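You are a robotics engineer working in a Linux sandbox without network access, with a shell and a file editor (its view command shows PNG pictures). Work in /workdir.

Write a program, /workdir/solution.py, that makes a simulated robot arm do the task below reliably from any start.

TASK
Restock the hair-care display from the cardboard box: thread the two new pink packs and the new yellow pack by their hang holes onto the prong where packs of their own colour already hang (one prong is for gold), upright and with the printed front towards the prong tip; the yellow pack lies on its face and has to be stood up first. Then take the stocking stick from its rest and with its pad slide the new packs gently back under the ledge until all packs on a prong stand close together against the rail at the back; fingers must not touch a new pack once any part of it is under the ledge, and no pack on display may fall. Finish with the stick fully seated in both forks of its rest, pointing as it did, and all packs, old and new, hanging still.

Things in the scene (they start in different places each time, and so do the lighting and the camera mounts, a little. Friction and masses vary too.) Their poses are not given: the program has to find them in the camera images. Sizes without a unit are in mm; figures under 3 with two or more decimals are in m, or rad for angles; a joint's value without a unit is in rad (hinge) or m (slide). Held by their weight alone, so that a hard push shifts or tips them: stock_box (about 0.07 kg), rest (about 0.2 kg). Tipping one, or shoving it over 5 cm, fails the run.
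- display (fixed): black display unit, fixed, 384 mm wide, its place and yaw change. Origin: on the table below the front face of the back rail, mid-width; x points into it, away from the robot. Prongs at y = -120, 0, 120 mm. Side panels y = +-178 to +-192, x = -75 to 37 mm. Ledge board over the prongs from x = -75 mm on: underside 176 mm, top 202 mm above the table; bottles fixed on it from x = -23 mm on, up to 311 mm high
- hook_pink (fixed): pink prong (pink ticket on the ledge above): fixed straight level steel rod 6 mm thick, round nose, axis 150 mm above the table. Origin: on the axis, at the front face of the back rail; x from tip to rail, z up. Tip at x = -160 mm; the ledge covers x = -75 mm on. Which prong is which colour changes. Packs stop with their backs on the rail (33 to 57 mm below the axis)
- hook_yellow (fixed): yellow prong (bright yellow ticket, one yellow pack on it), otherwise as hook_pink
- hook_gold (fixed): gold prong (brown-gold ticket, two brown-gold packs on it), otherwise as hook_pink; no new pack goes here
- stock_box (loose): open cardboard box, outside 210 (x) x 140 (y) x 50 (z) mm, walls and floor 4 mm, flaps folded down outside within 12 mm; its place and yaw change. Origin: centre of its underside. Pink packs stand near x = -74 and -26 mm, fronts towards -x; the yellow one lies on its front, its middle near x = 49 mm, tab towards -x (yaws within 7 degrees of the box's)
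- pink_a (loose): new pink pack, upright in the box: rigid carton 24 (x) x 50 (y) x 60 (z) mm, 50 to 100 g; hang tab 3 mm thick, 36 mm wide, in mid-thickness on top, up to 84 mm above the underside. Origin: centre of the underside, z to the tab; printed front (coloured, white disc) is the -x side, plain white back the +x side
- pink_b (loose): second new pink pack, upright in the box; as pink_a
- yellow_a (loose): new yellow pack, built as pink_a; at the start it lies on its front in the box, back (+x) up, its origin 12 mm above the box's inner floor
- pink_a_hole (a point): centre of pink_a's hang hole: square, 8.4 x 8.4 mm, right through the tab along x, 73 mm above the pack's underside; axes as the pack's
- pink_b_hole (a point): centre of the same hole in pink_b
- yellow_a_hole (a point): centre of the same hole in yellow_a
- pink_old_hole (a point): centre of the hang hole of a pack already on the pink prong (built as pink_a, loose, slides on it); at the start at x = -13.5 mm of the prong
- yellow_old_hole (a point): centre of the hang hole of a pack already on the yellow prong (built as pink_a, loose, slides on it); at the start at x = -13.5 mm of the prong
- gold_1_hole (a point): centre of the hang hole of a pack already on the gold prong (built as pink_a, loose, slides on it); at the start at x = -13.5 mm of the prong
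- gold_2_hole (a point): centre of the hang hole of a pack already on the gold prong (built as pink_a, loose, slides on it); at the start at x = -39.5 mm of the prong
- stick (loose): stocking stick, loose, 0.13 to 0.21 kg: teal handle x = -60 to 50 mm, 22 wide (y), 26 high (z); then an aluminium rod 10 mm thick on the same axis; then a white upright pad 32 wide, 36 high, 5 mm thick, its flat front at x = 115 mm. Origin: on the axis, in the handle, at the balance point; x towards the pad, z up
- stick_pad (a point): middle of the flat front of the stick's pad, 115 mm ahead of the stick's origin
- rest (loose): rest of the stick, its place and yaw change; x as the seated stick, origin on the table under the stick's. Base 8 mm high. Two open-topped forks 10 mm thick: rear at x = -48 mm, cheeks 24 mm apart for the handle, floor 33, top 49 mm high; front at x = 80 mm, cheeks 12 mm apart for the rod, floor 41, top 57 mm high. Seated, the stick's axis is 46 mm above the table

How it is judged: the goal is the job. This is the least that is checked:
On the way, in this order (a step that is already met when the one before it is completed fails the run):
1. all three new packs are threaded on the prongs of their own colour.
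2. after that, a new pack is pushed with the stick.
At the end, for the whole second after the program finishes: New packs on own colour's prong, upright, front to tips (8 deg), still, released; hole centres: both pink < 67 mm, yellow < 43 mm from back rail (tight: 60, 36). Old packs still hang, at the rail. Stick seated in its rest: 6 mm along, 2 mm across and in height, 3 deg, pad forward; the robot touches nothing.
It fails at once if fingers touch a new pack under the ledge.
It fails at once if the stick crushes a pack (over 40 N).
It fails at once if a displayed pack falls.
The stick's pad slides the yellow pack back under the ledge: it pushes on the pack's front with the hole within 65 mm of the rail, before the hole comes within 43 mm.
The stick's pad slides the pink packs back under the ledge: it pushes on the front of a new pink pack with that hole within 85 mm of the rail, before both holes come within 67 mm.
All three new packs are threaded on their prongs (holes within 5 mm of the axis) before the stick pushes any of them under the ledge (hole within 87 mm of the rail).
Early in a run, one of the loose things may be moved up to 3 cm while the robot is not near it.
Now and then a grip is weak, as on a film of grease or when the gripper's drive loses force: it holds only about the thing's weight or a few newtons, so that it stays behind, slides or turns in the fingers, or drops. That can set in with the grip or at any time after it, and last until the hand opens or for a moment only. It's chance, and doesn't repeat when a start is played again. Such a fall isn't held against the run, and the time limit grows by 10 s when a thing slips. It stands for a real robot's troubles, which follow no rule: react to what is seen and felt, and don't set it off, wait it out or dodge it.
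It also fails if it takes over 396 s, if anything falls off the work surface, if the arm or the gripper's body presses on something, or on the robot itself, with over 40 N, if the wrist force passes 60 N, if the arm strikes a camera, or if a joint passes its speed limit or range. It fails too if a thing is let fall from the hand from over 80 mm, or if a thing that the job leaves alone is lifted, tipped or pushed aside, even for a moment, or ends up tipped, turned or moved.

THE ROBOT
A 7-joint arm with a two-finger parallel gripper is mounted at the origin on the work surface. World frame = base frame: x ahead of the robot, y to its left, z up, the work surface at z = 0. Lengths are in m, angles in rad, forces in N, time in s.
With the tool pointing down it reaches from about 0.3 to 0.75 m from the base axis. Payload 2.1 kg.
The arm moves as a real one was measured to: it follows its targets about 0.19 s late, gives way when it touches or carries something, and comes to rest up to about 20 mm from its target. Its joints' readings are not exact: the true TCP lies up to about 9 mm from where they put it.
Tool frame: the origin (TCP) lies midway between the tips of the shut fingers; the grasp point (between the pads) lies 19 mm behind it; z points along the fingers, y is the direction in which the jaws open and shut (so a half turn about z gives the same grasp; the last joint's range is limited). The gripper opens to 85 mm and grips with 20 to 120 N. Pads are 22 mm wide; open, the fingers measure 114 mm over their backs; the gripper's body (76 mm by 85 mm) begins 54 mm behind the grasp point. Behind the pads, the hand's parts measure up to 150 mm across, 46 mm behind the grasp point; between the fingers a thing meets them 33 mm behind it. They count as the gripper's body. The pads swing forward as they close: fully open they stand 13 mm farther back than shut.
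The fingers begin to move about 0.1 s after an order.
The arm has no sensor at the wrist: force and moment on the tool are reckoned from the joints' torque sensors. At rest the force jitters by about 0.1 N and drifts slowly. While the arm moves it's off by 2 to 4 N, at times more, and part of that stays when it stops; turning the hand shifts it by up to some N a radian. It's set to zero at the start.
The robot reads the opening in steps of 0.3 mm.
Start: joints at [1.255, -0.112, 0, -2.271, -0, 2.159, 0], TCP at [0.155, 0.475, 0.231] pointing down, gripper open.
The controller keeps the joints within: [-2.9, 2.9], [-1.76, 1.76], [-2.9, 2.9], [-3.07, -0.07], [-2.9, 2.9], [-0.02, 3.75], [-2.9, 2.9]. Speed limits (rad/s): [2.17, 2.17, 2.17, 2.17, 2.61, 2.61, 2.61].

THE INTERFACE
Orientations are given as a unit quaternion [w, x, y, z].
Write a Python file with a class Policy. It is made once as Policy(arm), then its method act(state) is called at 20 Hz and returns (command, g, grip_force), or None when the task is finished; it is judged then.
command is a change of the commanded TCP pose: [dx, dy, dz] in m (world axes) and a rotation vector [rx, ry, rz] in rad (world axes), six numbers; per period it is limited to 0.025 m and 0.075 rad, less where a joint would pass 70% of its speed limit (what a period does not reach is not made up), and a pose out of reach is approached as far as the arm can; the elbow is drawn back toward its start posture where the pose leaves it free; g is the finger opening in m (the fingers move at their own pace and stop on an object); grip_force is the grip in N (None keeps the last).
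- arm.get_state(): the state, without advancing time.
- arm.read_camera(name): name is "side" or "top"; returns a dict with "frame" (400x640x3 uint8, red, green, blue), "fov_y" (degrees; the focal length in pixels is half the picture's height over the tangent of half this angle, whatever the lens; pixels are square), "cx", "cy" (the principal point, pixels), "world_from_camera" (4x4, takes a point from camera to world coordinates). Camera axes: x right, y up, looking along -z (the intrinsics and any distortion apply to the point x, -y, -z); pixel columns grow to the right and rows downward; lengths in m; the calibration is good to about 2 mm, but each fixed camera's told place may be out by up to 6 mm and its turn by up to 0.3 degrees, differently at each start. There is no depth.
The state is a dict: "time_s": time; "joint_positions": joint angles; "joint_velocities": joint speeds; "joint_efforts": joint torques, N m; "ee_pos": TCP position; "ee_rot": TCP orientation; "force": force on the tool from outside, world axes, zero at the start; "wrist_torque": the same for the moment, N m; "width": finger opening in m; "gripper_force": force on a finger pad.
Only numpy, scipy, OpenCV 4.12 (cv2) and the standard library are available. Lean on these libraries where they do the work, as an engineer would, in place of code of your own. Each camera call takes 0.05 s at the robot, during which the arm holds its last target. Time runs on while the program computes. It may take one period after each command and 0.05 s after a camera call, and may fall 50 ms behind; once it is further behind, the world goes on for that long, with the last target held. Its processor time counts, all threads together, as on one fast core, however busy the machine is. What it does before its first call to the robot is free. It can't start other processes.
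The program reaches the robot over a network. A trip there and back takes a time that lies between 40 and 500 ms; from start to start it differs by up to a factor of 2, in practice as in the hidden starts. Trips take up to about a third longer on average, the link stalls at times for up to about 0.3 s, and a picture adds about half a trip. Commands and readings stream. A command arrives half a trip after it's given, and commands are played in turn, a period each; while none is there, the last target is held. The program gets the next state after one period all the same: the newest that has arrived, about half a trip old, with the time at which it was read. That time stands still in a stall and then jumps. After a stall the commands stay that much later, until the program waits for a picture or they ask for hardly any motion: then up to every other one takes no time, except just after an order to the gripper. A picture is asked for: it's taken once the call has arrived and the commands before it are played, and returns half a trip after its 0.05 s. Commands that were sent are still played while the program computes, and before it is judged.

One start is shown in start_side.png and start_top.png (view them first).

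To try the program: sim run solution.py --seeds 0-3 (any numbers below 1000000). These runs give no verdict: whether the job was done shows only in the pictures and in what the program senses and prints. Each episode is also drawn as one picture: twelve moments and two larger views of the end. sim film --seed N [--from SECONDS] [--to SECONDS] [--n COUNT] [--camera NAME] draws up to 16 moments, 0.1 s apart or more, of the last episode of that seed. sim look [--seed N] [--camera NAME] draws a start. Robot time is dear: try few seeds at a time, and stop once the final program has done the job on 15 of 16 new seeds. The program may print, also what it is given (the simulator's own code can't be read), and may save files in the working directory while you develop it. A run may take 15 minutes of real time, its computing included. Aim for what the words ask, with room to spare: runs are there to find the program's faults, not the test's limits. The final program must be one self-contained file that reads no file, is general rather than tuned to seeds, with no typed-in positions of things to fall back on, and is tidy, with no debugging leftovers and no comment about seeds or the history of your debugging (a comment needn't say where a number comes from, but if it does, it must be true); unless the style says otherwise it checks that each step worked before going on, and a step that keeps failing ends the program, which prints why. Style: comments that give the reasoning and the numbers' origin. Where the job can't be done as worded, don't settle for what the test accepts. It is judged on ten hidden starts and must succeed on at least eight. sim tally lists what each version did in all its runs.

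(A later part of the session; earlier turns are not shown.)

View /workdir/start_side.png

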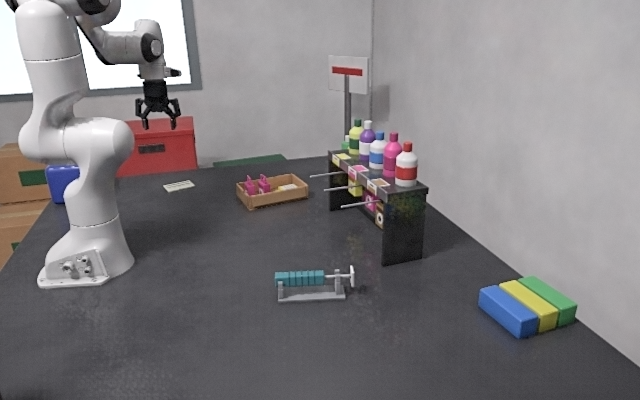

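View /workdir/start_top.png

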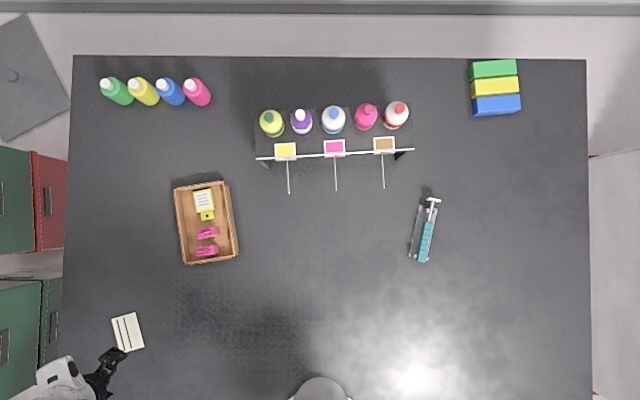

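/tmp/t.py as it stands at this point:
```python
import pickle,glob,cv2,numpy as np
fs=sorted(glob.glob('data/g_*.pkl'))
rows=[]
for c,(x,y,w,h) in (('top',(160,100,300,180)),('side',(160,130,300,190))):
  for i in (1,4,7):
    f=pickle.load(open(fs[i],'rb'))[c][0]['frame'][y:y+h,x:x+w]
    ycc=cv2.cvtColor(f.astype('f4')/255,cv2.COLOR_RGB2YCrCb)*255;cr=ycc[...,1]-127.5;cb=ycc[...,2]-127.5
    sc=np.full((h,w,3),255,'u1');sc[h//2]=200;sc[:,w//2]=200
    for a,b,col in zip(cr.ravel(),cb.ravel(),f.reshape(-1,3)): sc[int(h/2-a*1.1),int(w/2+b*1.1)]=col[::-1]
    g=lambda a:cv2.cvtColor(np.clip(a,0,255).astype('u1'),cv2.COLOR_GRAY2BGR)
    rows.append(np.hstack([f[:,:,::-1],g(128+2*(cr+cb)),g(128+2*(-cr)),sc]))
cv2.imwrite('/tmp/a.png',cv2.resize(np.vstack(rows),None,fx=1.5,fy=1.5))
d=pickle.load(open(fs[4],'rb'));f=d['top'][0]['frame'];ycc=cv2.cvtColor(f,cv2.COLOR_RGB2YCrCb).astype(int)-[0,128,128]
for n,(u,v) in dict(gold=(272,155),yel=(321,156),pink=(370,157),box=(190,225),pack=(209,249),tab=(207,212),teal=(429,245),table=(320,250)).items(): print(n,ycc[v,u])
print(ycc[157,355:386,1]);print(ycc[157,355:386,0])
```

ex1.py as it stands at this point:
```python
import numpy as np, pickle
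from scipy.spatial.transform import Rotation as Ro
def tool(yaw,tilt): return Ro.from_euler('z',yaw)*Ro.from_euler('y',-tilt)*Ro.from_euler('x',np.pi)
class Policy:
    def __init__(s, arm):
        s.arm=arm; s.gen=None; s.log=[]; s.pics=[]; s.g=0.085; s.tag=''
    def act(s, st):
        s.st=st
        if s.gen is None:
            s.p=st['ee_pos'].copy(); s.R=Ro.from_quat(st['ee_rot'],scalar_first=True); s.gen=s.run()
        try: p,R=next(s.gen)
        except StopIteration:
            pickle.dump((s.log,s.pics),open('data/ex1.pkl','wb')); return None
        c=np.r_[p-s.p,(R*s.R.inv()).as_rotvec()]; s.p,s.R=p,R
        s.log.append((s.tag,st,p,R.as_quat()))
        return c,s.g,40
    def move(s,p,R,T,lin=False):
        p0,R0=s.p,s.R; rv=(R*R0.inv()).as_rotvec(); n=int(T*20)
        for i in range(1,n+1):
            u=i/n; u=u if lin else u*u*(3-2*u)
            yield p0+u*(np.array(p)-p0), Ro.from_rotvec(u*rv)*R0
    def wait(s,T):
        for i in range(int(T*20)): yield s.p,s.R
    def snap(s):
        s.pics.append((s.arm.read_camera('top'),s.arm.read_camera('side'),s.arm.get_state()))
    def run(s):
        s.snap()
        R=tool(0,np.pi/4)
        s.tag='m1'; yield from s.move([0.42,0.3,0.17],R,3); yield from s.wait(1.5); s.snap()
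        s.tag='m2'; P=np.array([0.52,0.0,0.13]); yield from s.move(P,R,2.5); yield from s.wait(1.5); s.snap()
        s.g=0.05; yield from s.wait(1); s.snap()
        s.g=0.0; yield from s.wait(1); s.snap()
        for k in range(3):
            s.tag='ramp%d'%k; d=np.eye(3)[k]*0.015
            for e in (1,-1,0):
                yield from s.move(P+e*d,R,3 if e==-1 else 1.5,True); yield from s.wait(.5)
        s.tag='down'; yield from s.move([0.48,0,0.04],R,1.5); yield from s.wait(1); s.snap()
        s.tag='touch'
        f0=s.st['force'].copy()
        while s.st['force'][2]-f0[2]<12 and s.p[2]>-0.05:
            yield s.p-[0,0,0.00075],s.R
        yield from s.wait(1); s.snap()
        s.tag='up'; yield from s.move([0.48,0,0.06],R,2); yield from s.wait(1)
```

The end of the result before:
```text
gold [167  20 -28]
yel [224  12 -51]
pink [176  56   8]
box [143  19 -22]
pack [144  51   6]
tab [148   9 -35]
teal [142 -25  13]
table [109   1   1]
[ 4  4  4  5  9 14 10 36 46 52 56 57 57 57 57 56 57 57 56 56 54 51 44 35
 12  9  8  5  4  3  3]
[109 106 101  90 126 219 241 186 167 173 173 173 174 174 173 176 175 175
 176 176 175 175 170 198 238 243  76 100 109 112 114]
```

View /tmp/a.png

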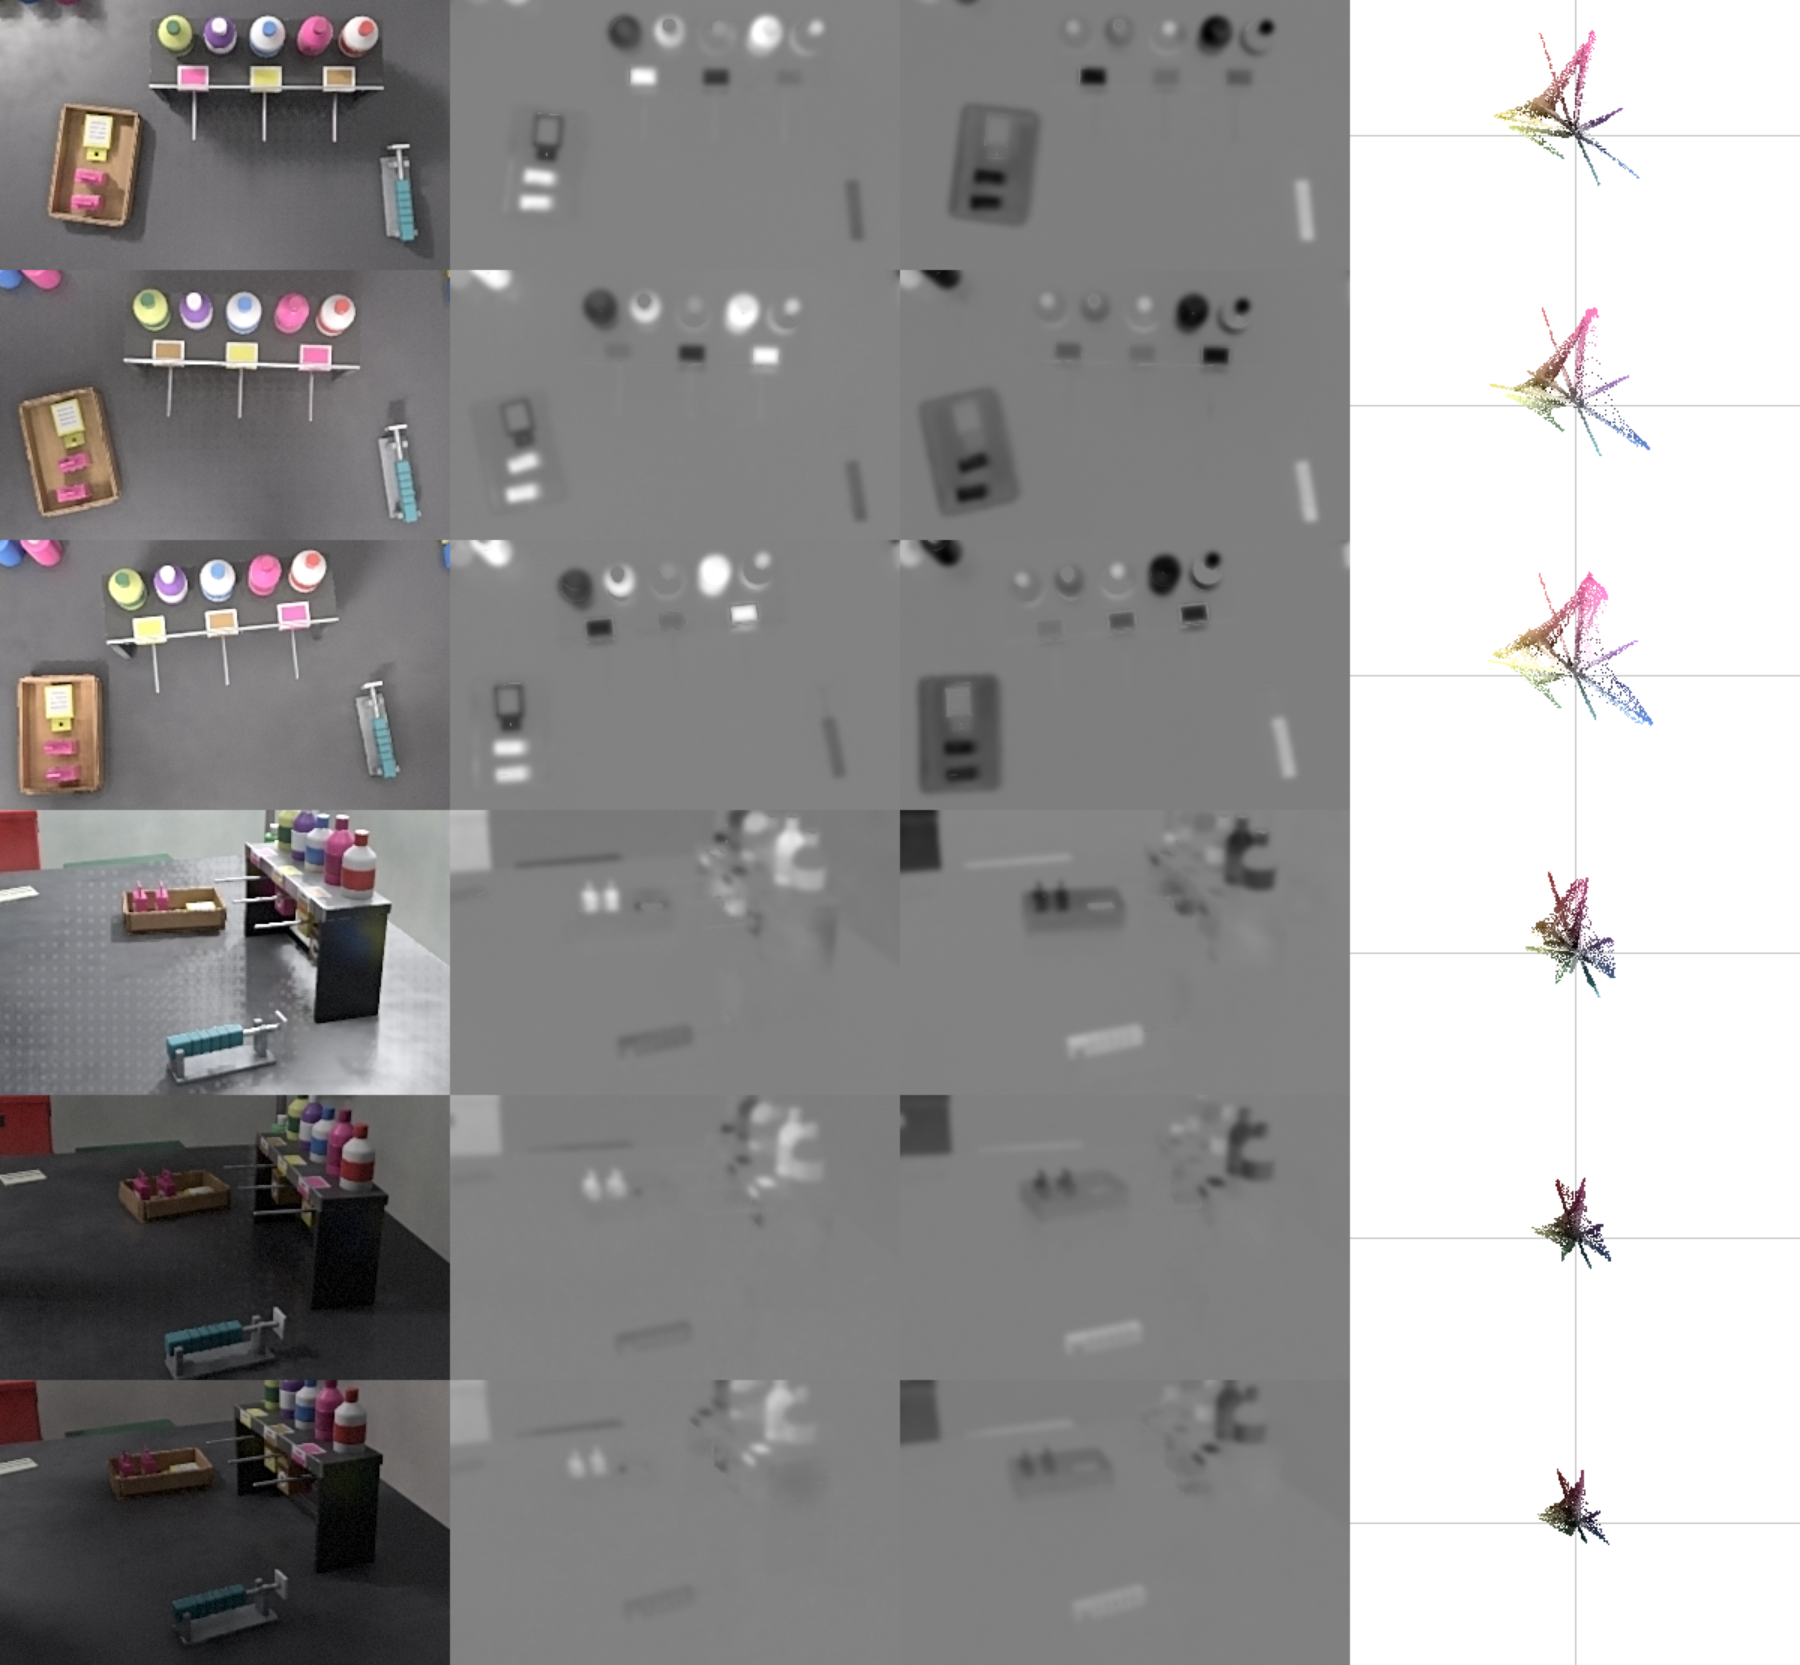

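```bash
cd /workdir; cat > src/c_shapes.py <<'E'
# ------------------------------------------------------------------------------ shapes of things

# A shape is a list of convex solids. A face is (corner numbers, paint): paints 0..2 are the thing's
# colour on faces across its x, y and z (each is lit differently); PLAIN is black, white or grey.
Solid = namedtuple('Solid', 'points faces')
PLAIN = 3
BLOCK_FACES = [(0, 1, 3, 2), (4, 6, 7, 5), (0, 4, 5, 1), (2, 3, 7, 6), (0, 2, 6, 4), (1, 5, 7, 3)]


def block(xs, ys, zs, plain=False):
    """Cuboid from its limits in mm."""
    points = np.array([(x, y, z) for x in xs for y in ys for z in zs]) * MM
    return Solid(points, [(face, PLAIN if plain else i // 2) for i, face in enumerate(BLOCK_FACES)])


def with_print(solid, *patches):
    """Adds colourless patches, each an outline in mm that runs anticlockwise as seen from outside."""
    points, faces = solid.points, list(solid.faces)
    for outline in patches:
        faces.append((tuple(range(len(points), len(points) + len(outline))), PLAIN))
        points = np.vstack([points, np.array(outline) * MM])
    return Solid(points, faces)


def placed(pose, shape):
    return [Solid(apply(pose, solid.points), solid.faces) for solid in shape]


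def circle(radius):
    return [(radius * np.cos(a), radius * np.sin(a)) for a in np.arange(12) * np.pi / 6]


# Sizes are the task's; the front's disc and the back's label were measured in the pictures.
def make_pack(a=19, b=6, c=54, r=15, h=30):
    return [with_print(block((-12, 12), (-25, 25), (0, 60)),
                   [(-12, y, h + z) for z, y in circle(r)],
                   [(12, -a, b), (12, a, b), (12, a, c), (12, -a, c)]),
        block((-1.5, 1.5), (-18, 18), (60, 84))]
PACK = make_pack()
STICK = [block((-60, 50), (-11, 11), (-13, 13)), block((50, 110), (-5, 5), (-5, 5), plain=True),
         block((110, 115), (-16, 16), (-18, 18), plain=True)]
REAR_CHEEKS = [block((-53, -43), ys, (-38, 3), plain=True) for ys in ((-18, -12), (12, 18))]    # in the stick's frame


def bar(start, end, thickness, width):
    """A link of the hand between two (y, z) points of the tool frame, in mm."""
    (dy, dz), half = np.subtract(end, start), thickness / 2
    link = block((-width / 2, width / 2), (-half, half), (-half / 2, np.hypot(dy, dz) + half / 2), plain=True)
    return placed(transform(np.r_[0, start] * MM, 'x', np.arctan2(-dy, dz)), [link])[0]


def drum(radius, back, front):
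    """A round part of the hand on the tool's axis, in mm."""
    points = np.array([(x, y, z) for z in (back, front) for x, y in circle(radius)]) * MM
    sides = [(i, (i + 1) % 12, (i + 1) % 12 + 12, i + 12) for i in range(12)]
    return Solid(points, [(face, PLAIN) for face in sides + [tuple(range(11, -1, -1)), tuple(range(12, 24))]])


def tip_setback(opening):
    """How far the finger tips stand behind the TCP: they swing on a 57.5 mm link (13 mm when wide open)."""
    return 57.2 * MM - np.sqrt((57.5 * MM) ** 2 - (opening / 2 - 5.7 * MM) ** 2)


def hand_shape(opening):
    """The black hand in the tool frame: a Robotiq 2F-85's linkage, matched to the pictures."""
    gap, tip = opening / 2 / MM, -tip_setback(opening) / MM
    swing = np.arcsin((gap - 5.7) / 57.5)
    crank = (30.6 + 31.7 * np.cos(0.58 - swing), -108 + 31.7 * np.sin(0.58 - swing))
    pivot, knuckle = (gap + 7.5, tip - 44.5), (gap + 25.5, tip - 51)
    links = [((gap + 6.5, tip - 41), (gap + 6.5, tip - 3.25), 13, 22), (pivot, knuckle, 13, 24),
             (knuckle, crank, 13, 27), (crank, (30.6, -108), 12, 20), (pivot, (13.2, -102), 11, 36)]
    shape = [bar((side * a[0], a[1]), (side * b[0], b[1]), thickness, width)
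             for side in (-1, 1) for a, b, thickness, width in links]
    return shape + [block((-15, 15), (-38, 38), (-120, -90), plain=True), drum(38, -173, -117)]


# The white wrist above the hand, generously, with the grip that sticks out of it at 45 degrees.
WRIST = [drum(50, -350, -173)] + placed(transform(angles=45 * DEG), [block((0, 102), (-36, 36), (-235, -180), True)])


E
cat > src/d_vision.py <<'E'
# ---------------------------------------------------------------------------------------- vision

# Weights of the colour planes (Cr, Cb). The first two are square to cardboard's colour, so that
# the box, like all that is grey, vanishes from them.
TINTS = {'pink': (1, 0.87), 'yellow': (-1, -0.87), 'teal': (-1, 0), 'brown': (0.65, -0.75)}
COLOUR_BLUR = 1.5       # px: the cameras blur colour, but not brightness, by about this much
FINE = 8                # models are drawn this many times finer than the picture


class View:
    """One picture with its camera; `pose` starts as the told one and is corrected by Calibration."""

    def __init__(self, name, shot):
        self.name = name
        self.told = self.pose = np.array(shot['world_from_camera'])
        self.focal = shot['frame'].shape[0] / 2 / np.tan(shot['fov_y'] * DEG / 2)
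        self.centre = np.array([shot['cx'], shot['cy']])
        planes = cv2.cvtColor(shot['frame'], cv2.COLOR_RGB2YCrCb).astype(np.float32)
        self.brightness = planes[..., 0]
        # Most of the picture is grey table, so the median is the light's colour cast.
        self.chroma = planes[..., 1:] - np.median(planes[200::4, 100:540:4, 1:], axis=(0, 1))

    def tint(self, colour):
        plane = self.chroma @ np.float32(TINTS[colour])
        if colour == 'yellow':      # teal also counts as yellow by its weights, but has less red than grey
            plane = plane + np.minimum(self.chroma[..., 0], 0)
        return np.maximum(plane, 0)

    def project(self, points, pose=None):
        pose = self.pose if pose is None else pose
        local = (np.asarray(points) - pose[:3, 3]) @ pose[:3, :3]
        return self.centre + self.focal * local[..., :2] * (1, -1) / -local[..., 2:]

    def at_height(self, pixels, height, pose=None):
        """The points at that height which the pixels show."""
        pose = self.pose if pose is None else pose
        flat = (np.asarray(pixels) - self.centre) / self.focal * (1, -1)
        rays = flat @ pose[:3, :2].T - pose[:3, 2]
        return pose[:3, 3] + rays * (height - pose[2, 3]) / rays[..., 2:]

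    def window(self, points, margin):
        """Pixel bounds (left, top, right, bottom) round the points."""
        pixels, size = self.project(points), self.brightness.shape[::-1]
        low = np.clip(pixels.min(axis=0) - margin, 0, np.subtract(size, 2))
        return (*low.astype(int), *np.clip(pixels.max(axis=0) + margin, low + 2, size).astype(int))

    def draw(self, solids, window, fine=FINE):
        """Share of each pixel of the window that each of the four paints covers."""
        left, top, right, bottom = window
        canvas = np.zeros(((bottom - top) * fine, (right - left) * fine, 4), np.uint8)
        for solid in sorted(solids, key=lambda s: -np.linalg.norm(s.points[:8].mean(axis=0) - self.pose[:3, 3])):
            pixels = (((self.project(solid.points) - (left, top) + 0.5) * fine - 0.5) * 16).astype(np.int32)
            for corners, paint in solid.faces:
                outline = pixels[list(corners)]
                if cv2.contourArea(outline, oriented=True) < 0:     # it faces the camera
                    cv2.fillConvexPoly(canvas, outline, [255 * (i == paint) for i in range(4)], shift=4)
        return cv2.resize(canvas, (right - left, bottom - top), interpolation=cv2.INTER_AREA).astype(np.float32) / 255

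    def blobs(self, colour, level, least):
        """Pixel lists of the patches of a colour with at least `least` pixels, largest first."""
        mask = cv2.morphologyEx(np.uint8(self.tint(colour) > level), cv2.MORPH_CLOSE, np.ones((2, 2), np.uint8))
        count, labels, stats, _ = cv2.connectedComponentsWithStats(mask)
        order = [i for i in np.argsort(-stats[:, cv2.CC_STAT_AREA]) if i and stats[i, cv2.CC_STAT_AREA] >= least]
        return [cv2.findNonZero(np.uint8(labels == i))[:, 0].astype(float) for i in order]


def crop(image, window):
    return image[window[1]:window[3], window[0]:window[2]]


Fit = namedtuple('Fit', 'pose score')       # score: the share of the colour in the window that the model explains


def fit_shape(views, colour, shape, start, motions, hiding=(), region=None, rounds=8):
    """Moves a shape from `start` until its drawing best matches the colour in the views.

    `motions` are the free directions (rows for displaced()), each sized to shift the drawing by about
    half a pixel. `hiding` are solids that may cover it. Only pixels near `region` (solids; by default
    the shape at its start) count, so that neighbours of the same colour do not pull at it.
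    """
    region = region or placed(start, shape)
    targets = []
    for view in views:
        window = view.window(np.vstack([solid.points for solid in region]), 7)
        near = cv2.dilate(view.draw(region, window, 2).sum(axis=2), cv2.getStructuringElement(cv2.MORPH_ELLIPSE, (11, 11))) > 0.2
        seen = crop(view.tint(colour), window)[near]
        targets.append((view, window, near, seen / (np.linalg.norm(seen) + 1)))
    alike = np.eye(3) - 1 / 3       # the faces' strengths are unknown, but held loosely to each other

    def misfit(x):
        solids, parts = placed(displaced(start, x @ motions), shape) + list(hiding), []
        for view, window, near, seen in targets:
            cover = cv2.GaussianBlur(view.draw(solids, window), (0, 0), COLOUR_BLUR)[near][:, :3]
            strength = np.linalg.solve(cover.T @ cover + 4 * alike + 1e-3 * np.eye(3), cover.T @ seen)
            parts.append(cover @ strength - seen)
        return np.concatenate(parts)

    def slopes(x):
        return np.transpose([(misfit(x + step) - misfit(x - step)) / 2 for step in np.eye(len(x))])

    found = least_squares(misfit, np.zeros(len(motions)), slopes, x_scale=3., max_nfev=rounds, ftol=2e-3)
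    return Fit(displaced(start, found.x @ motions), 1 - 2 * found.cost / len(views))


def flat_motions(turn=2 * DEG):
    """Sliding and turning on a level surface."""
    return np.array([[MM, 0, 0, 0, 0, 0], [0, MM, 0, 0, 0, 0], [0, 0, 0, 0, 0, turn]])


def peak(scores):
    """Sub-pixel (column, row) of a score map's maximum, or None if that lies on its border."""
    row, column = np.unravel_index(np.argmax(scores), scores.shape)
    if not (0 < row < scores.shape[0] - 1 and 0 < column < scores.shape[1] - 1):
        return None
    lines = scores[row, column - 1:column + 2], scores[row - 1:row + 2, column]
    return np.array([column, row]) + [(a - c) / (a - 2 * b + c) / 2 for a, b, c in lines]


def find_hand(view, pose, opening, reach=6):
    """Pixel shift from where the hand should be to where it is, how well it matches, and a point on it.

    The outline's dark-to-light edges are matched, as shadows make brightness itself unreliable.
    Whatever the wrist may cover is left out.
    """
    hand = placed(pose, hand_shape(opening))
    window = view.window(np.vstack([solid.points for solid in hand]), reach + 3)
    outline = view.draw(hand, window, 4)[..., PLAIN]
    covered = cv2.dilate(view.draw(placed(pose, WRIST), window, 1)[..., PLAIN], np.ones((5, 5)))

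    def edges(image):
        image = cv2.GaussianBlur(image, (0, 0), 0.7)
        return np.dstack([cv2.Sobel(image, cv2.CV_32F, *order, scale=1 / 8) for order in ((1, 0), (0, 1))])

    model = (-edges(outline) * (1 - covered)[..., None])[reach:-reach, reach:-reach]
    seen = edges(np.sqrt(crop(view.brightness, window) + 5))
    seen /= np.linalg.norm(seen, axis=2, keepdims=True) + 0.4     # a faint edge counts nearly as much as a strong one
    scores = cv2.matchTemplate(seen, model, cv2.TM_CCORR)
    length = np.linalg.norm(model, axis=2).sum()
    best = peak(scores)
    if best is None or length < 30:
        return None, 0.
    return best - reach, scores.max() / length


E
cat > dv.py <<'E'
import pickle,glob,time
exec(''.join(open(f).read() for f in sorted(glob.glob('/workdir/src/[a-e]_*.py'))))
np.set_printoptions(precision=2,suppress=True,linewidth=200)
def overlay(shot,view,solids,center,size=(76,90),z=5,shift=(0,0),sil=False,gain=True):
    x,y=(np.array(center)-np.array(size)/2).astype(int);x=max(0,min(x,640-size[0]));y=max(0,min(y,400-size[1]))
    im=shot['frame'][y:y+size[1],x:x+size[0],::-1].astype('f4')
    if gain: im=255*(im/max(np.percentile(im,99),1))**.7
    im=cv2.resize(np.clip(im,0,255).astype('u1'),None,fx=z,fy=z,interpolation=cv2.INTER_CUBIC)
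    m=np.zeros(im.shape[:2],'u1')
    for s in solids:
        p=((view.project(s.points)+shift-(x,y)+.5)*z-.5).astype('i4')
        for c,_ in s.faces:
            o=p[list(c)]
            if cv2.contourArea(o,True)<0:
                if sil: cv2.fillConvexPoly(m,o,255)
                else: cv2.polylines(im,[o],True,(0,255,0),1)
    if sil: cv2.drawContours(im,cv2.findContours(m,cv2.RETR_LIST,cv2.CHAIN_APPROX_NONE)[0],-1,(0,255,0),1)
    return im
def sheet(ims,n,fn='/tmp/a.png'):
    ims=list(ims)+[np.zeros_like(ims[0])]*(-len(ims)%n)
    cv2.imwrite(fn,np.vstack([np.hstack(ims[i:i+n]) for i in range(0,len(ims),n)]))
E
cat > /tmp/t.py <<'E'
exec(open('dv.py').read())
ims=[]
for f,idx in [('data/ex1.pkl',(0,1,2,3,4))]+[(f,(1,2,5,7,10)) for f in sorted(glob.glob('data/ex3*'))[1:]]:
  log,pics=pickle.load(open(f,'rb'))
  for k,n in enumerate(('top','side')):
    for i in idx:
        st=pics[i][2];T=kinematics(st['joint_positions'])[0];v=View(n,pics[i][k]);t=time.time()
        sh,sc=find_hand(v,T,st['width']);print(n,i,sh,'%.2f'%sc,'%.3f'%(time.time()-t))
        ims.append(overlay(pics[i][k],v,placed(T,hand_shape(st['width'])+(WRIST if i==10 else [])),v.project(apply(T,[0,0,-.08])),size=(76,76),shift=sh if sh is not None else (0,0),sil=True))
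sheet(ims,5)
E
python3 /tmp/t.py
```

View /tmp/a.png

```text
top 0 [0.33 0.43] 0.55 0.005
top 1 [ 1.19 -1.8 ] 0.50 0.003
top 2 [-0.   -3.08] 0.39 0.002
top 3 [-0.22 -2.16] 0.39 0.002
top 4 [-0.06 -2.27] 0.40 0.002
side 0 [-1.1   1.21] 0.52 0.002
side 1 [-1.49 -0.8 ] 0.44 0.002
side 2 [-1.4  -1.77] 0.54 0.002
side 3 [-1.29 -1.9 ] 0.54 0.002
side 4 [-2.76 -3.11] 0.58 0.002
top 1 [1.98 2.65] 0.61 0.003
top 2 None 0.00 0.002
top 5 [1.18 5.1 ] 0.51 0.002
top 7 [2.16 3.69] 0.55 0.002
top 10 [0.83 2.81] 0.43 0.002
side 1 [-0.74 -1.  ] 0.56 0.002
side 2 [-0.65 -0.49] 0.57 0.002
side 5 [-2.05 -2.83] 0.62 0.002
side 7 [-2.93 -4.54] 0.54 0.002
side 10 None 0.00 0.002
```

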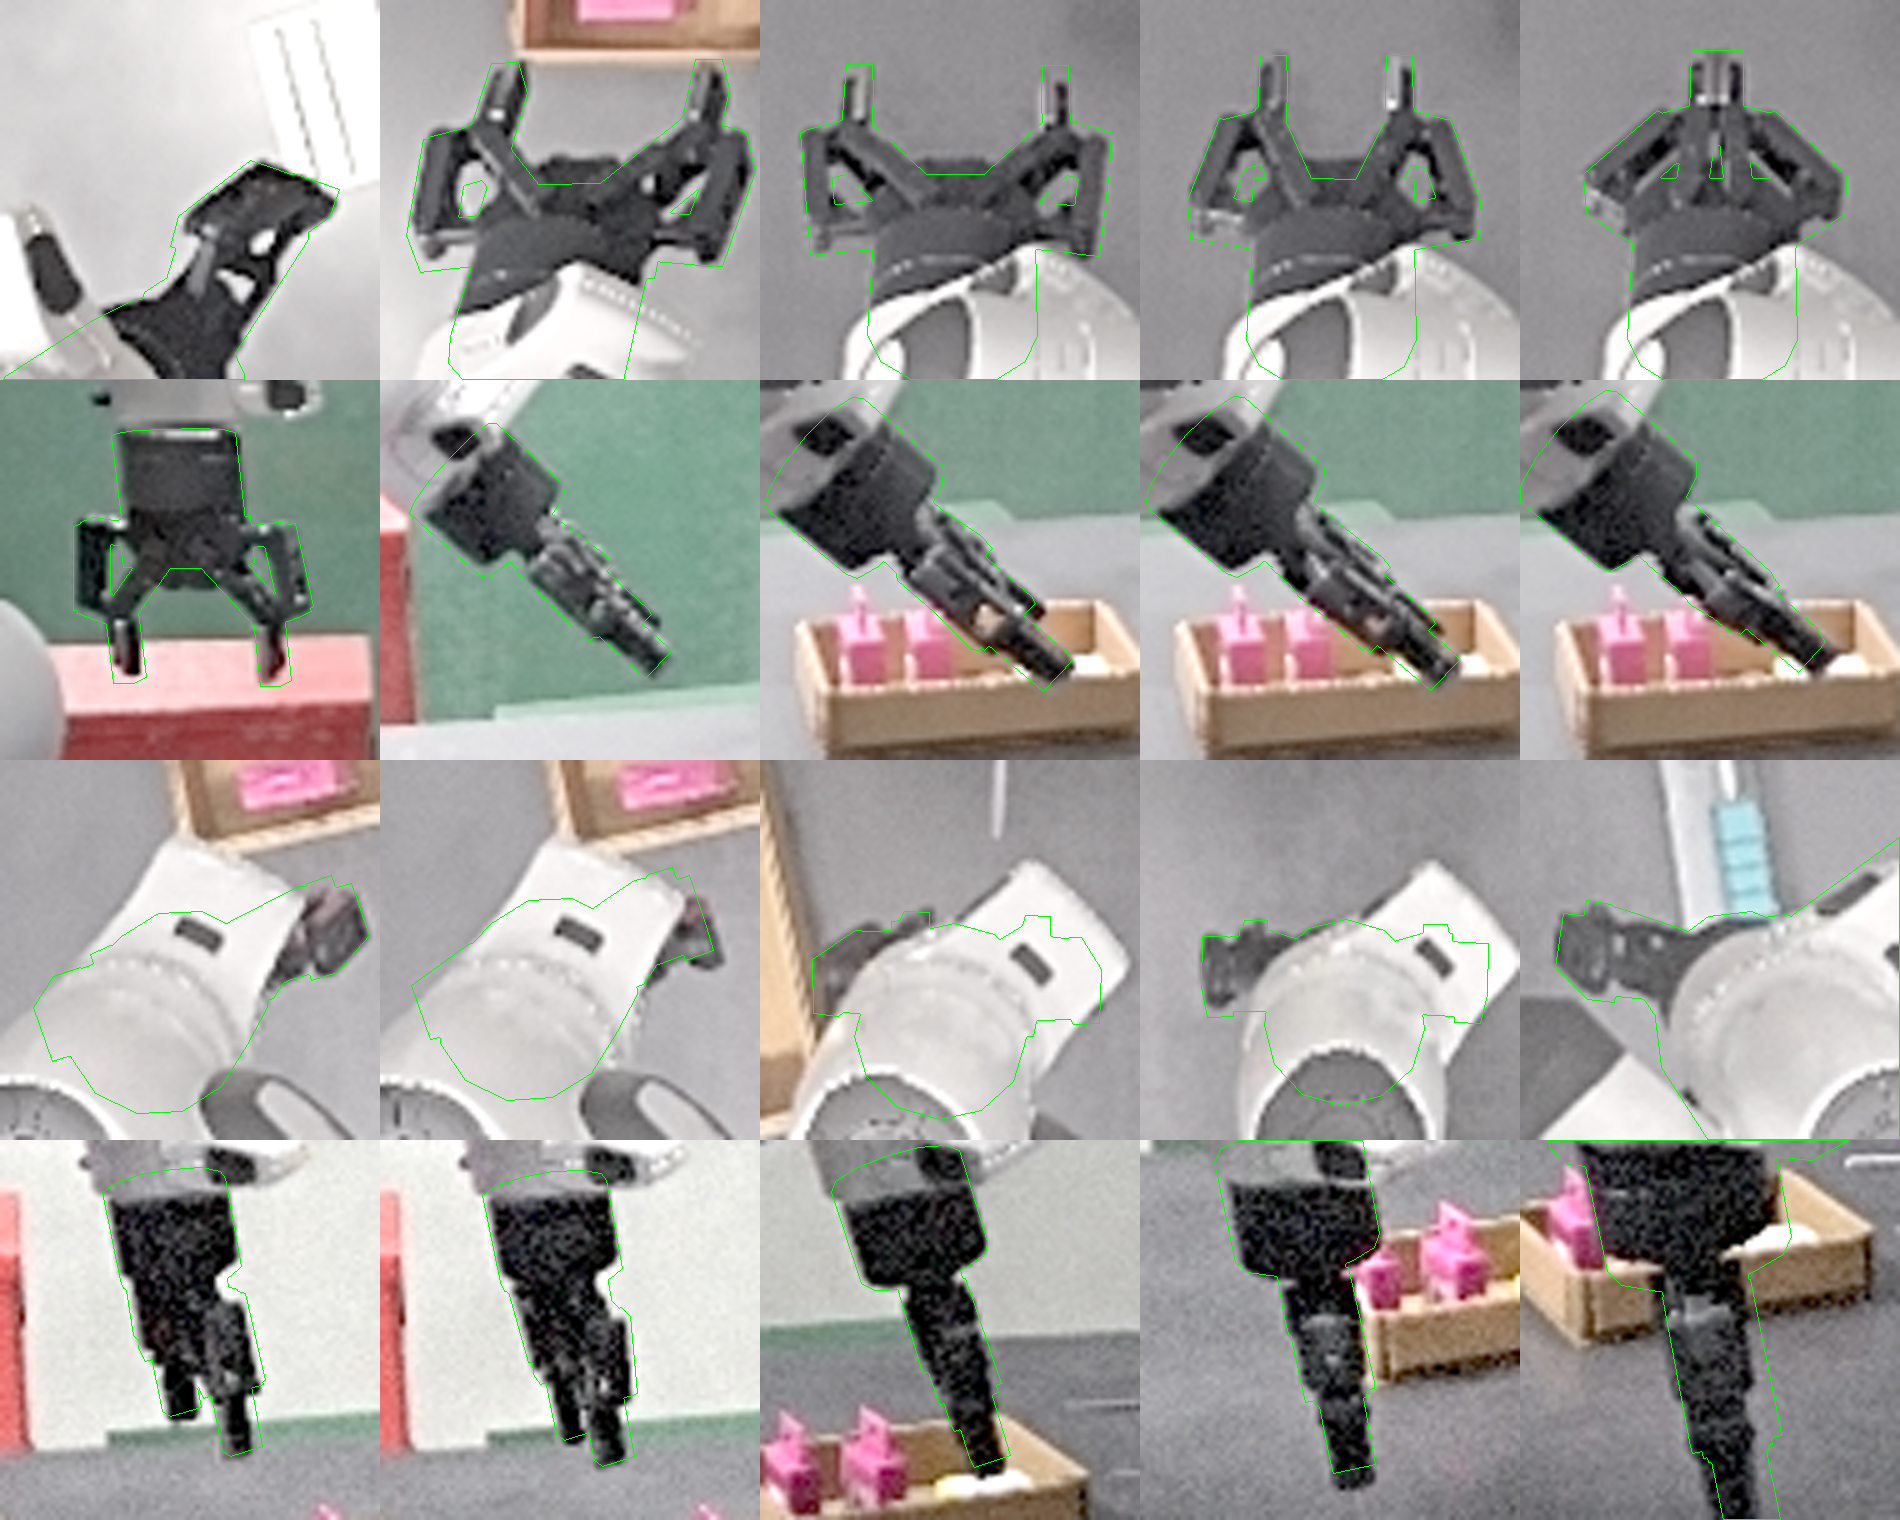

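```bash
cd /workdir; cat > /tmp/t.py <<'E'
exec(open('dv.py').read())
D=[]
for f in ['data/ex1.pkl']+sorted(glob.glob('data/ex3*')):
  log,pics=pickle.load(open(f,'rb'))
  for i,p in enumerate(pics):
    if 'ex1' in f and i>5: continue
    for k,n in enumerate(('top','side')):
        if n=='top' and i==0: continue
        D.append((View(n,p[k]),kinematics(p[2]['joint_positions'])[0],p[2]['width'],p[k]))
P=dict(r=38,r2=34,df=-127,dt=8,pf=-78,px=15,py=30,py2=38,ft=12,fw=22,fo=6.5,ky=25.5,kz=51,kt=12,kw=24,ct=13,cw=27,cr=31.7,cz=-108,dt2=10,dw=16,st=10,sw=34,pz=44.5,ca=.58)
def hand_shape(opening):
    p=P;gap, tip = opening / 2 / MM, -tip_setback(opening) / MM
    swing = np.arcsin((gap - 5.7) / 57.5)
    crank = (30.6 + p['cr'] * np.cos(p['ca'] - swing), p['cz'] + p['cr'] * np.sin(p['ca'] - swing))
    pivot, knuckle = (gap + 7.5, tip - p['pz']), (gap + p['ky'], tip - p['kz'])
    links = [((gap + p['fo'], tip - 41), (gap + p['fo'], tip - p['ft']/4), p['ft'], p['fw']), (pivot, knuckle, p['kt'], p['kw']),
             (knuckle, crank, p['ct'], p['cw']), (crank, (30.6, p['cz']), p['dt2'], p['dw']), (pivot, (13.2, -102), p['st'], p['sw'])]
    shape = [bar((side * a[0], a[1]), (side * b[0], b[1]), thickness, width) for side in (-1, 1) for a, b, thickness, width in links]
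    return shape + [block((-p['px'], p['px']), (-p['py'], p['py']), (-130, p['pf']), plain=True), drum(p['r'], -173, p['df']-p['dt']),drum(p['r2'], -173, p['df'])]
from multiprocessing import Pool
def tot(p):
    global P;P=p
    return np.mean([find_hand(v,T,w,7)[1] for v,T,w,_ in D])
pool=Pool(4);best=tot(P);print(best)
for rnd,st in enumerate((3,2,2,1,1)):
    for k in P:
        s=st*(.03 if k=='ca' else 1);c=[{**P,k:P[k]+d*s} for d in (-2,-1,1,2)];r=pool.map(tot,c)
        if max(r)>best+3e-4: best=max(r);P=c[int(np.argmax(r))]
    print(best,P)
ims=[]
for v,T,w,s in D:
    sh,sc=find_hand(v,T,w,7);print(v.name,T[:3,3],'%.0f'%(w*1e3),sh,'%.2f'%sc)
    ims.append(overlay(s,v,placed(T,hand_shape(w)),v.project(apply(T,[0,0,-.07])),size=(76,76),shift=sh if sh is not None else (0,0),sil=True))
sheet(ims[:10]+ims[13:35:2]+ims[39:55:4],5)
E
export OMP_NUM_THREADS=1 OPENBLAS_NUM_THREADS=1; time python3 /tmp/t.py
```

View /tmp/a.png

```text
0.46381174540910564
0.5097038169376186 {'r': 35, 'r2': 37, 'df': -124, 'dt': 8, 'pf': -78, 'px': 12, 'py': 33, 'py2': 38, 'ft': 15, 'fw': 19, 'fo': 3.5, 'ky': 25.5, 'kz': 57, 'kt': 15, 'kw': 30, 'ct': 19, 'cw': 24, 'cr': 31.7, 'cz': -102, 'dt2': 10, 'dw': 16, 'st': 10, 'sw': 34, 'pz': 44.5, 'ca': 0.49}
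0.5252387596935523 {'r': 35, 'r2': 35, 'df': -124, 'dt': 8, 'pf': -74, 'px': 12, 'py': 33, 'py2': 38, 'ft': 15, 'fw': 19, 'fo': 5.5, 'ky': 27.5, 'kz': 61, 'kt': 15, 'kw': 30, 'ct': 19, 'cw': 22, 'cr': 31.7, 'cz': -102, 'dt2': 10, 'dw': 12, 'st': 10, 'sw': 34, 'pz': 44.5, 'ca': 0.49}
0.5268287697776419 {'r': 35, 'r2': 35, 'df': -122, 'dt': 8, 'pf': -74, 'px': 12, 'py': 33, 'py2': 38, 'ft': 15, 'fw': 19, 'fo': 5.5, 'ky': 27.5, 'kz': 59, 'kt': 15, 'kw': 30, 'ct': 19, 'cw': 22, 'cr': 31.7, 'cz': -102, 'dt2': 10, 'dw': 12, 'st': 6, 'sw': 34, 'pz': 44.5, 'ca': 0.49}
0.5295939723976323 {'r': 35, 'r2': 35, 'df': -122, 'dt': 8, 'pf': -74, 'px': 12, 'py': 33, 'py2': 38, 'ft': 15, 'fw': 18, 'fo': 5.5, 'ky': 27.5, 'kz': 59, 'kt': 15, 'kw': 30, 'ct': 19, 'cw': 22, 'cr': 31.7, 'cz': -102, 'dt2': 10, 'dw': 12, 'st': 6, 'sw': 33, 'pz': 44.5, 'ca': 0.49}
0.5299674624302348 {'r': 35, 'r2': 35, 'df': -122, 'dt': 8, 'pf': -74, 'px': 12, 'py': 33, 'py2': 38, 'ft': 15, 'fw': 18, 'fo': 5.5, 'ky': 27.5, 'kz': 59, 'kt': 15, 'kw': 30, 'ct': 19, 'cw': 22, 'cr': 31.7, 'cz': -102, 'dt2': 10, 'dw': 12, 'st': 8, 'sw': 33, 'pz': 44.5, 'ca': 0.49}
side [0.16 0.47 0.23] 86 [-1.04  0.68] 0.57
top [0.41 0.3  0.17] 85 [ 0.7  -2.14] 0.50
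side [0.41 0.3  0.17] 85 [-1.15 -0.65] 0.53
top [0.51 0.02 0.13] 85 [ 0.24 -2.32] 0.33
side [0.51 0.02 0.13] 85 [-0.37 -0.93] 0.63
top [0.51 0.02 0.13] 50 [-0.55 -1.87] 0.38
side [0.51 0.02 0.13] 50 [-0.31 -0.97] 0.63
top [0.51 0.02 0.13] 0 [-0.63 -1.62] 0.43
side [0.51 0.02 0.13] 0 [-0.67 -1.33] 0.67
top [0.47 0.02 0.04] 0 [ 0.81 -0.4 ] 0.42
side [0.47 0.02 0.04] 0 [-1.82  0.7 ] 0.56
side [0.16 0.47 0.23] 86 [0.13 3.49] 0.63
top [0.38 0.3  0.13] 85 [1.  2.9] 0.52
side [0.38 0.3  0.13] 85 [-0.14  2.61] 0.69
top [0.38 0.3  0.13] 50 None 0.00
side [0.38 0.3  0.13] 50 [-0.23  2.61] 0.70
top [0.38 0.3  0.12] 50 None 0.00
side [0.38 0.3  0.12] 50 [-0.18  2.64] 0.70
top [0.54 0.12 0.12] 85 [3.22 5.95] 0.49
side [0.54 0.12 0.12] 85 [-1.23  1.99] 0.69
top [0.54 0.12 0.12] 50 [1.77 4.81] 0.46
side [0.54 0.12 0.12] 50 [-1.02  1.83] 0.71
top [0.54 0.13 0.11] 50 [4.92 3.17] 0.37
side [0.54 0.13 0.11] 50 [-1.01  1.92] 0.71
top [0.4  0.   0.04] 85 [4.89 3.26] 0.42
side [0.4  0.   0.04] 85 [-1.65  0.95] 0.64
top [0.4  0.   0.04] 50 [3.68 2.75] 0.51
side [0.4  0.   0.04] 50 [-1.55  0.7 ] 0.63
top [0.4  0.01 0.04] 50 [4.1  2.95] 0.51
side [0.4  0.01 0.04] 50 [-1.52  0.94] 0.66
top [ 0.45 -0.27  0.13] 85 [1.99 2.14] 0.41
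side [ 0.45 -0.27  0.13] 85 [-2.33  0.39] 0.62
top [ 0.45 -0.27  0.13] 50 [3.9  3.43] 0.34
side [ 0.45 -0.27  0.13] 50 [-2.25  0.32] 0.63
top [ 0.46 -0.27  0.13] 50 [4.7  3.75] 0.39
side [ 0.46 -0.27  0.13] 50 [-2.06 -0.06] 0.63
side [0.16 0.47 0.23] 86 [-0.35  0.99] 0.62
top [0.38 0.3  0.13] 85 [0.76 3.74] 0.61
side [0.38 0.3  0.13] 85 [-0.73 -0.59] 0.64
top [0.38 0.3  0.13] 50 None 0.00
side [0.38 0.3  0.13] 50 [-0.62 -0.39] 0.66
top [0.38 0.3  0.12] 50 None 0.00
side [0.38 0.3  0.12] 50 [-0.74 -0.75] 0.66
top [0.54 0.12 0.12] 85 [1.49 4.95] 0.54
side [0.54 0.12 0.12] 85 [-1.63 -1.23] 0.67
top [0.54 0.12 0.12] 50 [0.88 4.99] 0.57
side [0.54 0.12 0.12] 50 [-1.5  -1.43] 0.67
top [0.54 0.13 0.11] 50 [3.88 3.94] 0.60
side [0.54 0.13 0.11] 50 [-1.4  -0.99] 0.67
top [0.4  0.   0.04] 85 [3.91 3.71] 0.55
side [0.4  0.   0.04] 85 [-2.16 -1.4 ] 0.61
top [0.4  0.   0.04] 50 [2.97 3.64] 0.57
side [0.4  0.   0.04] 50 [-2.14 -1.66] 0.62
top [0.4  0.01 0.04] 50 [3.56 3.12] 0.57
side [0.4  0.01 0.04] 50 [-1.99 -1.44] 0.63
top [ 0.45 -0.27  0.13] 85 [1.61 2.96] 0.55
side [ 0.45 -0.27  0.13] 85 [-2.68 -3.  ] 0.52
top [ 0.45 -0.27  0.13] 50 [1.1  3.25] 0.53
side [ 0.45 -0.27  0.13] 50 [-2.75 -3.01] 0.54
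top [ 0.46 -0.27  0.13] 50 [1.33 2.94] 0.50
side [ 0.46 -0.27  0.13] 50 [-2.7  -3.33] 0.54

real	0m18.810s
user	1m7.921s
sys	0m0.596s
```

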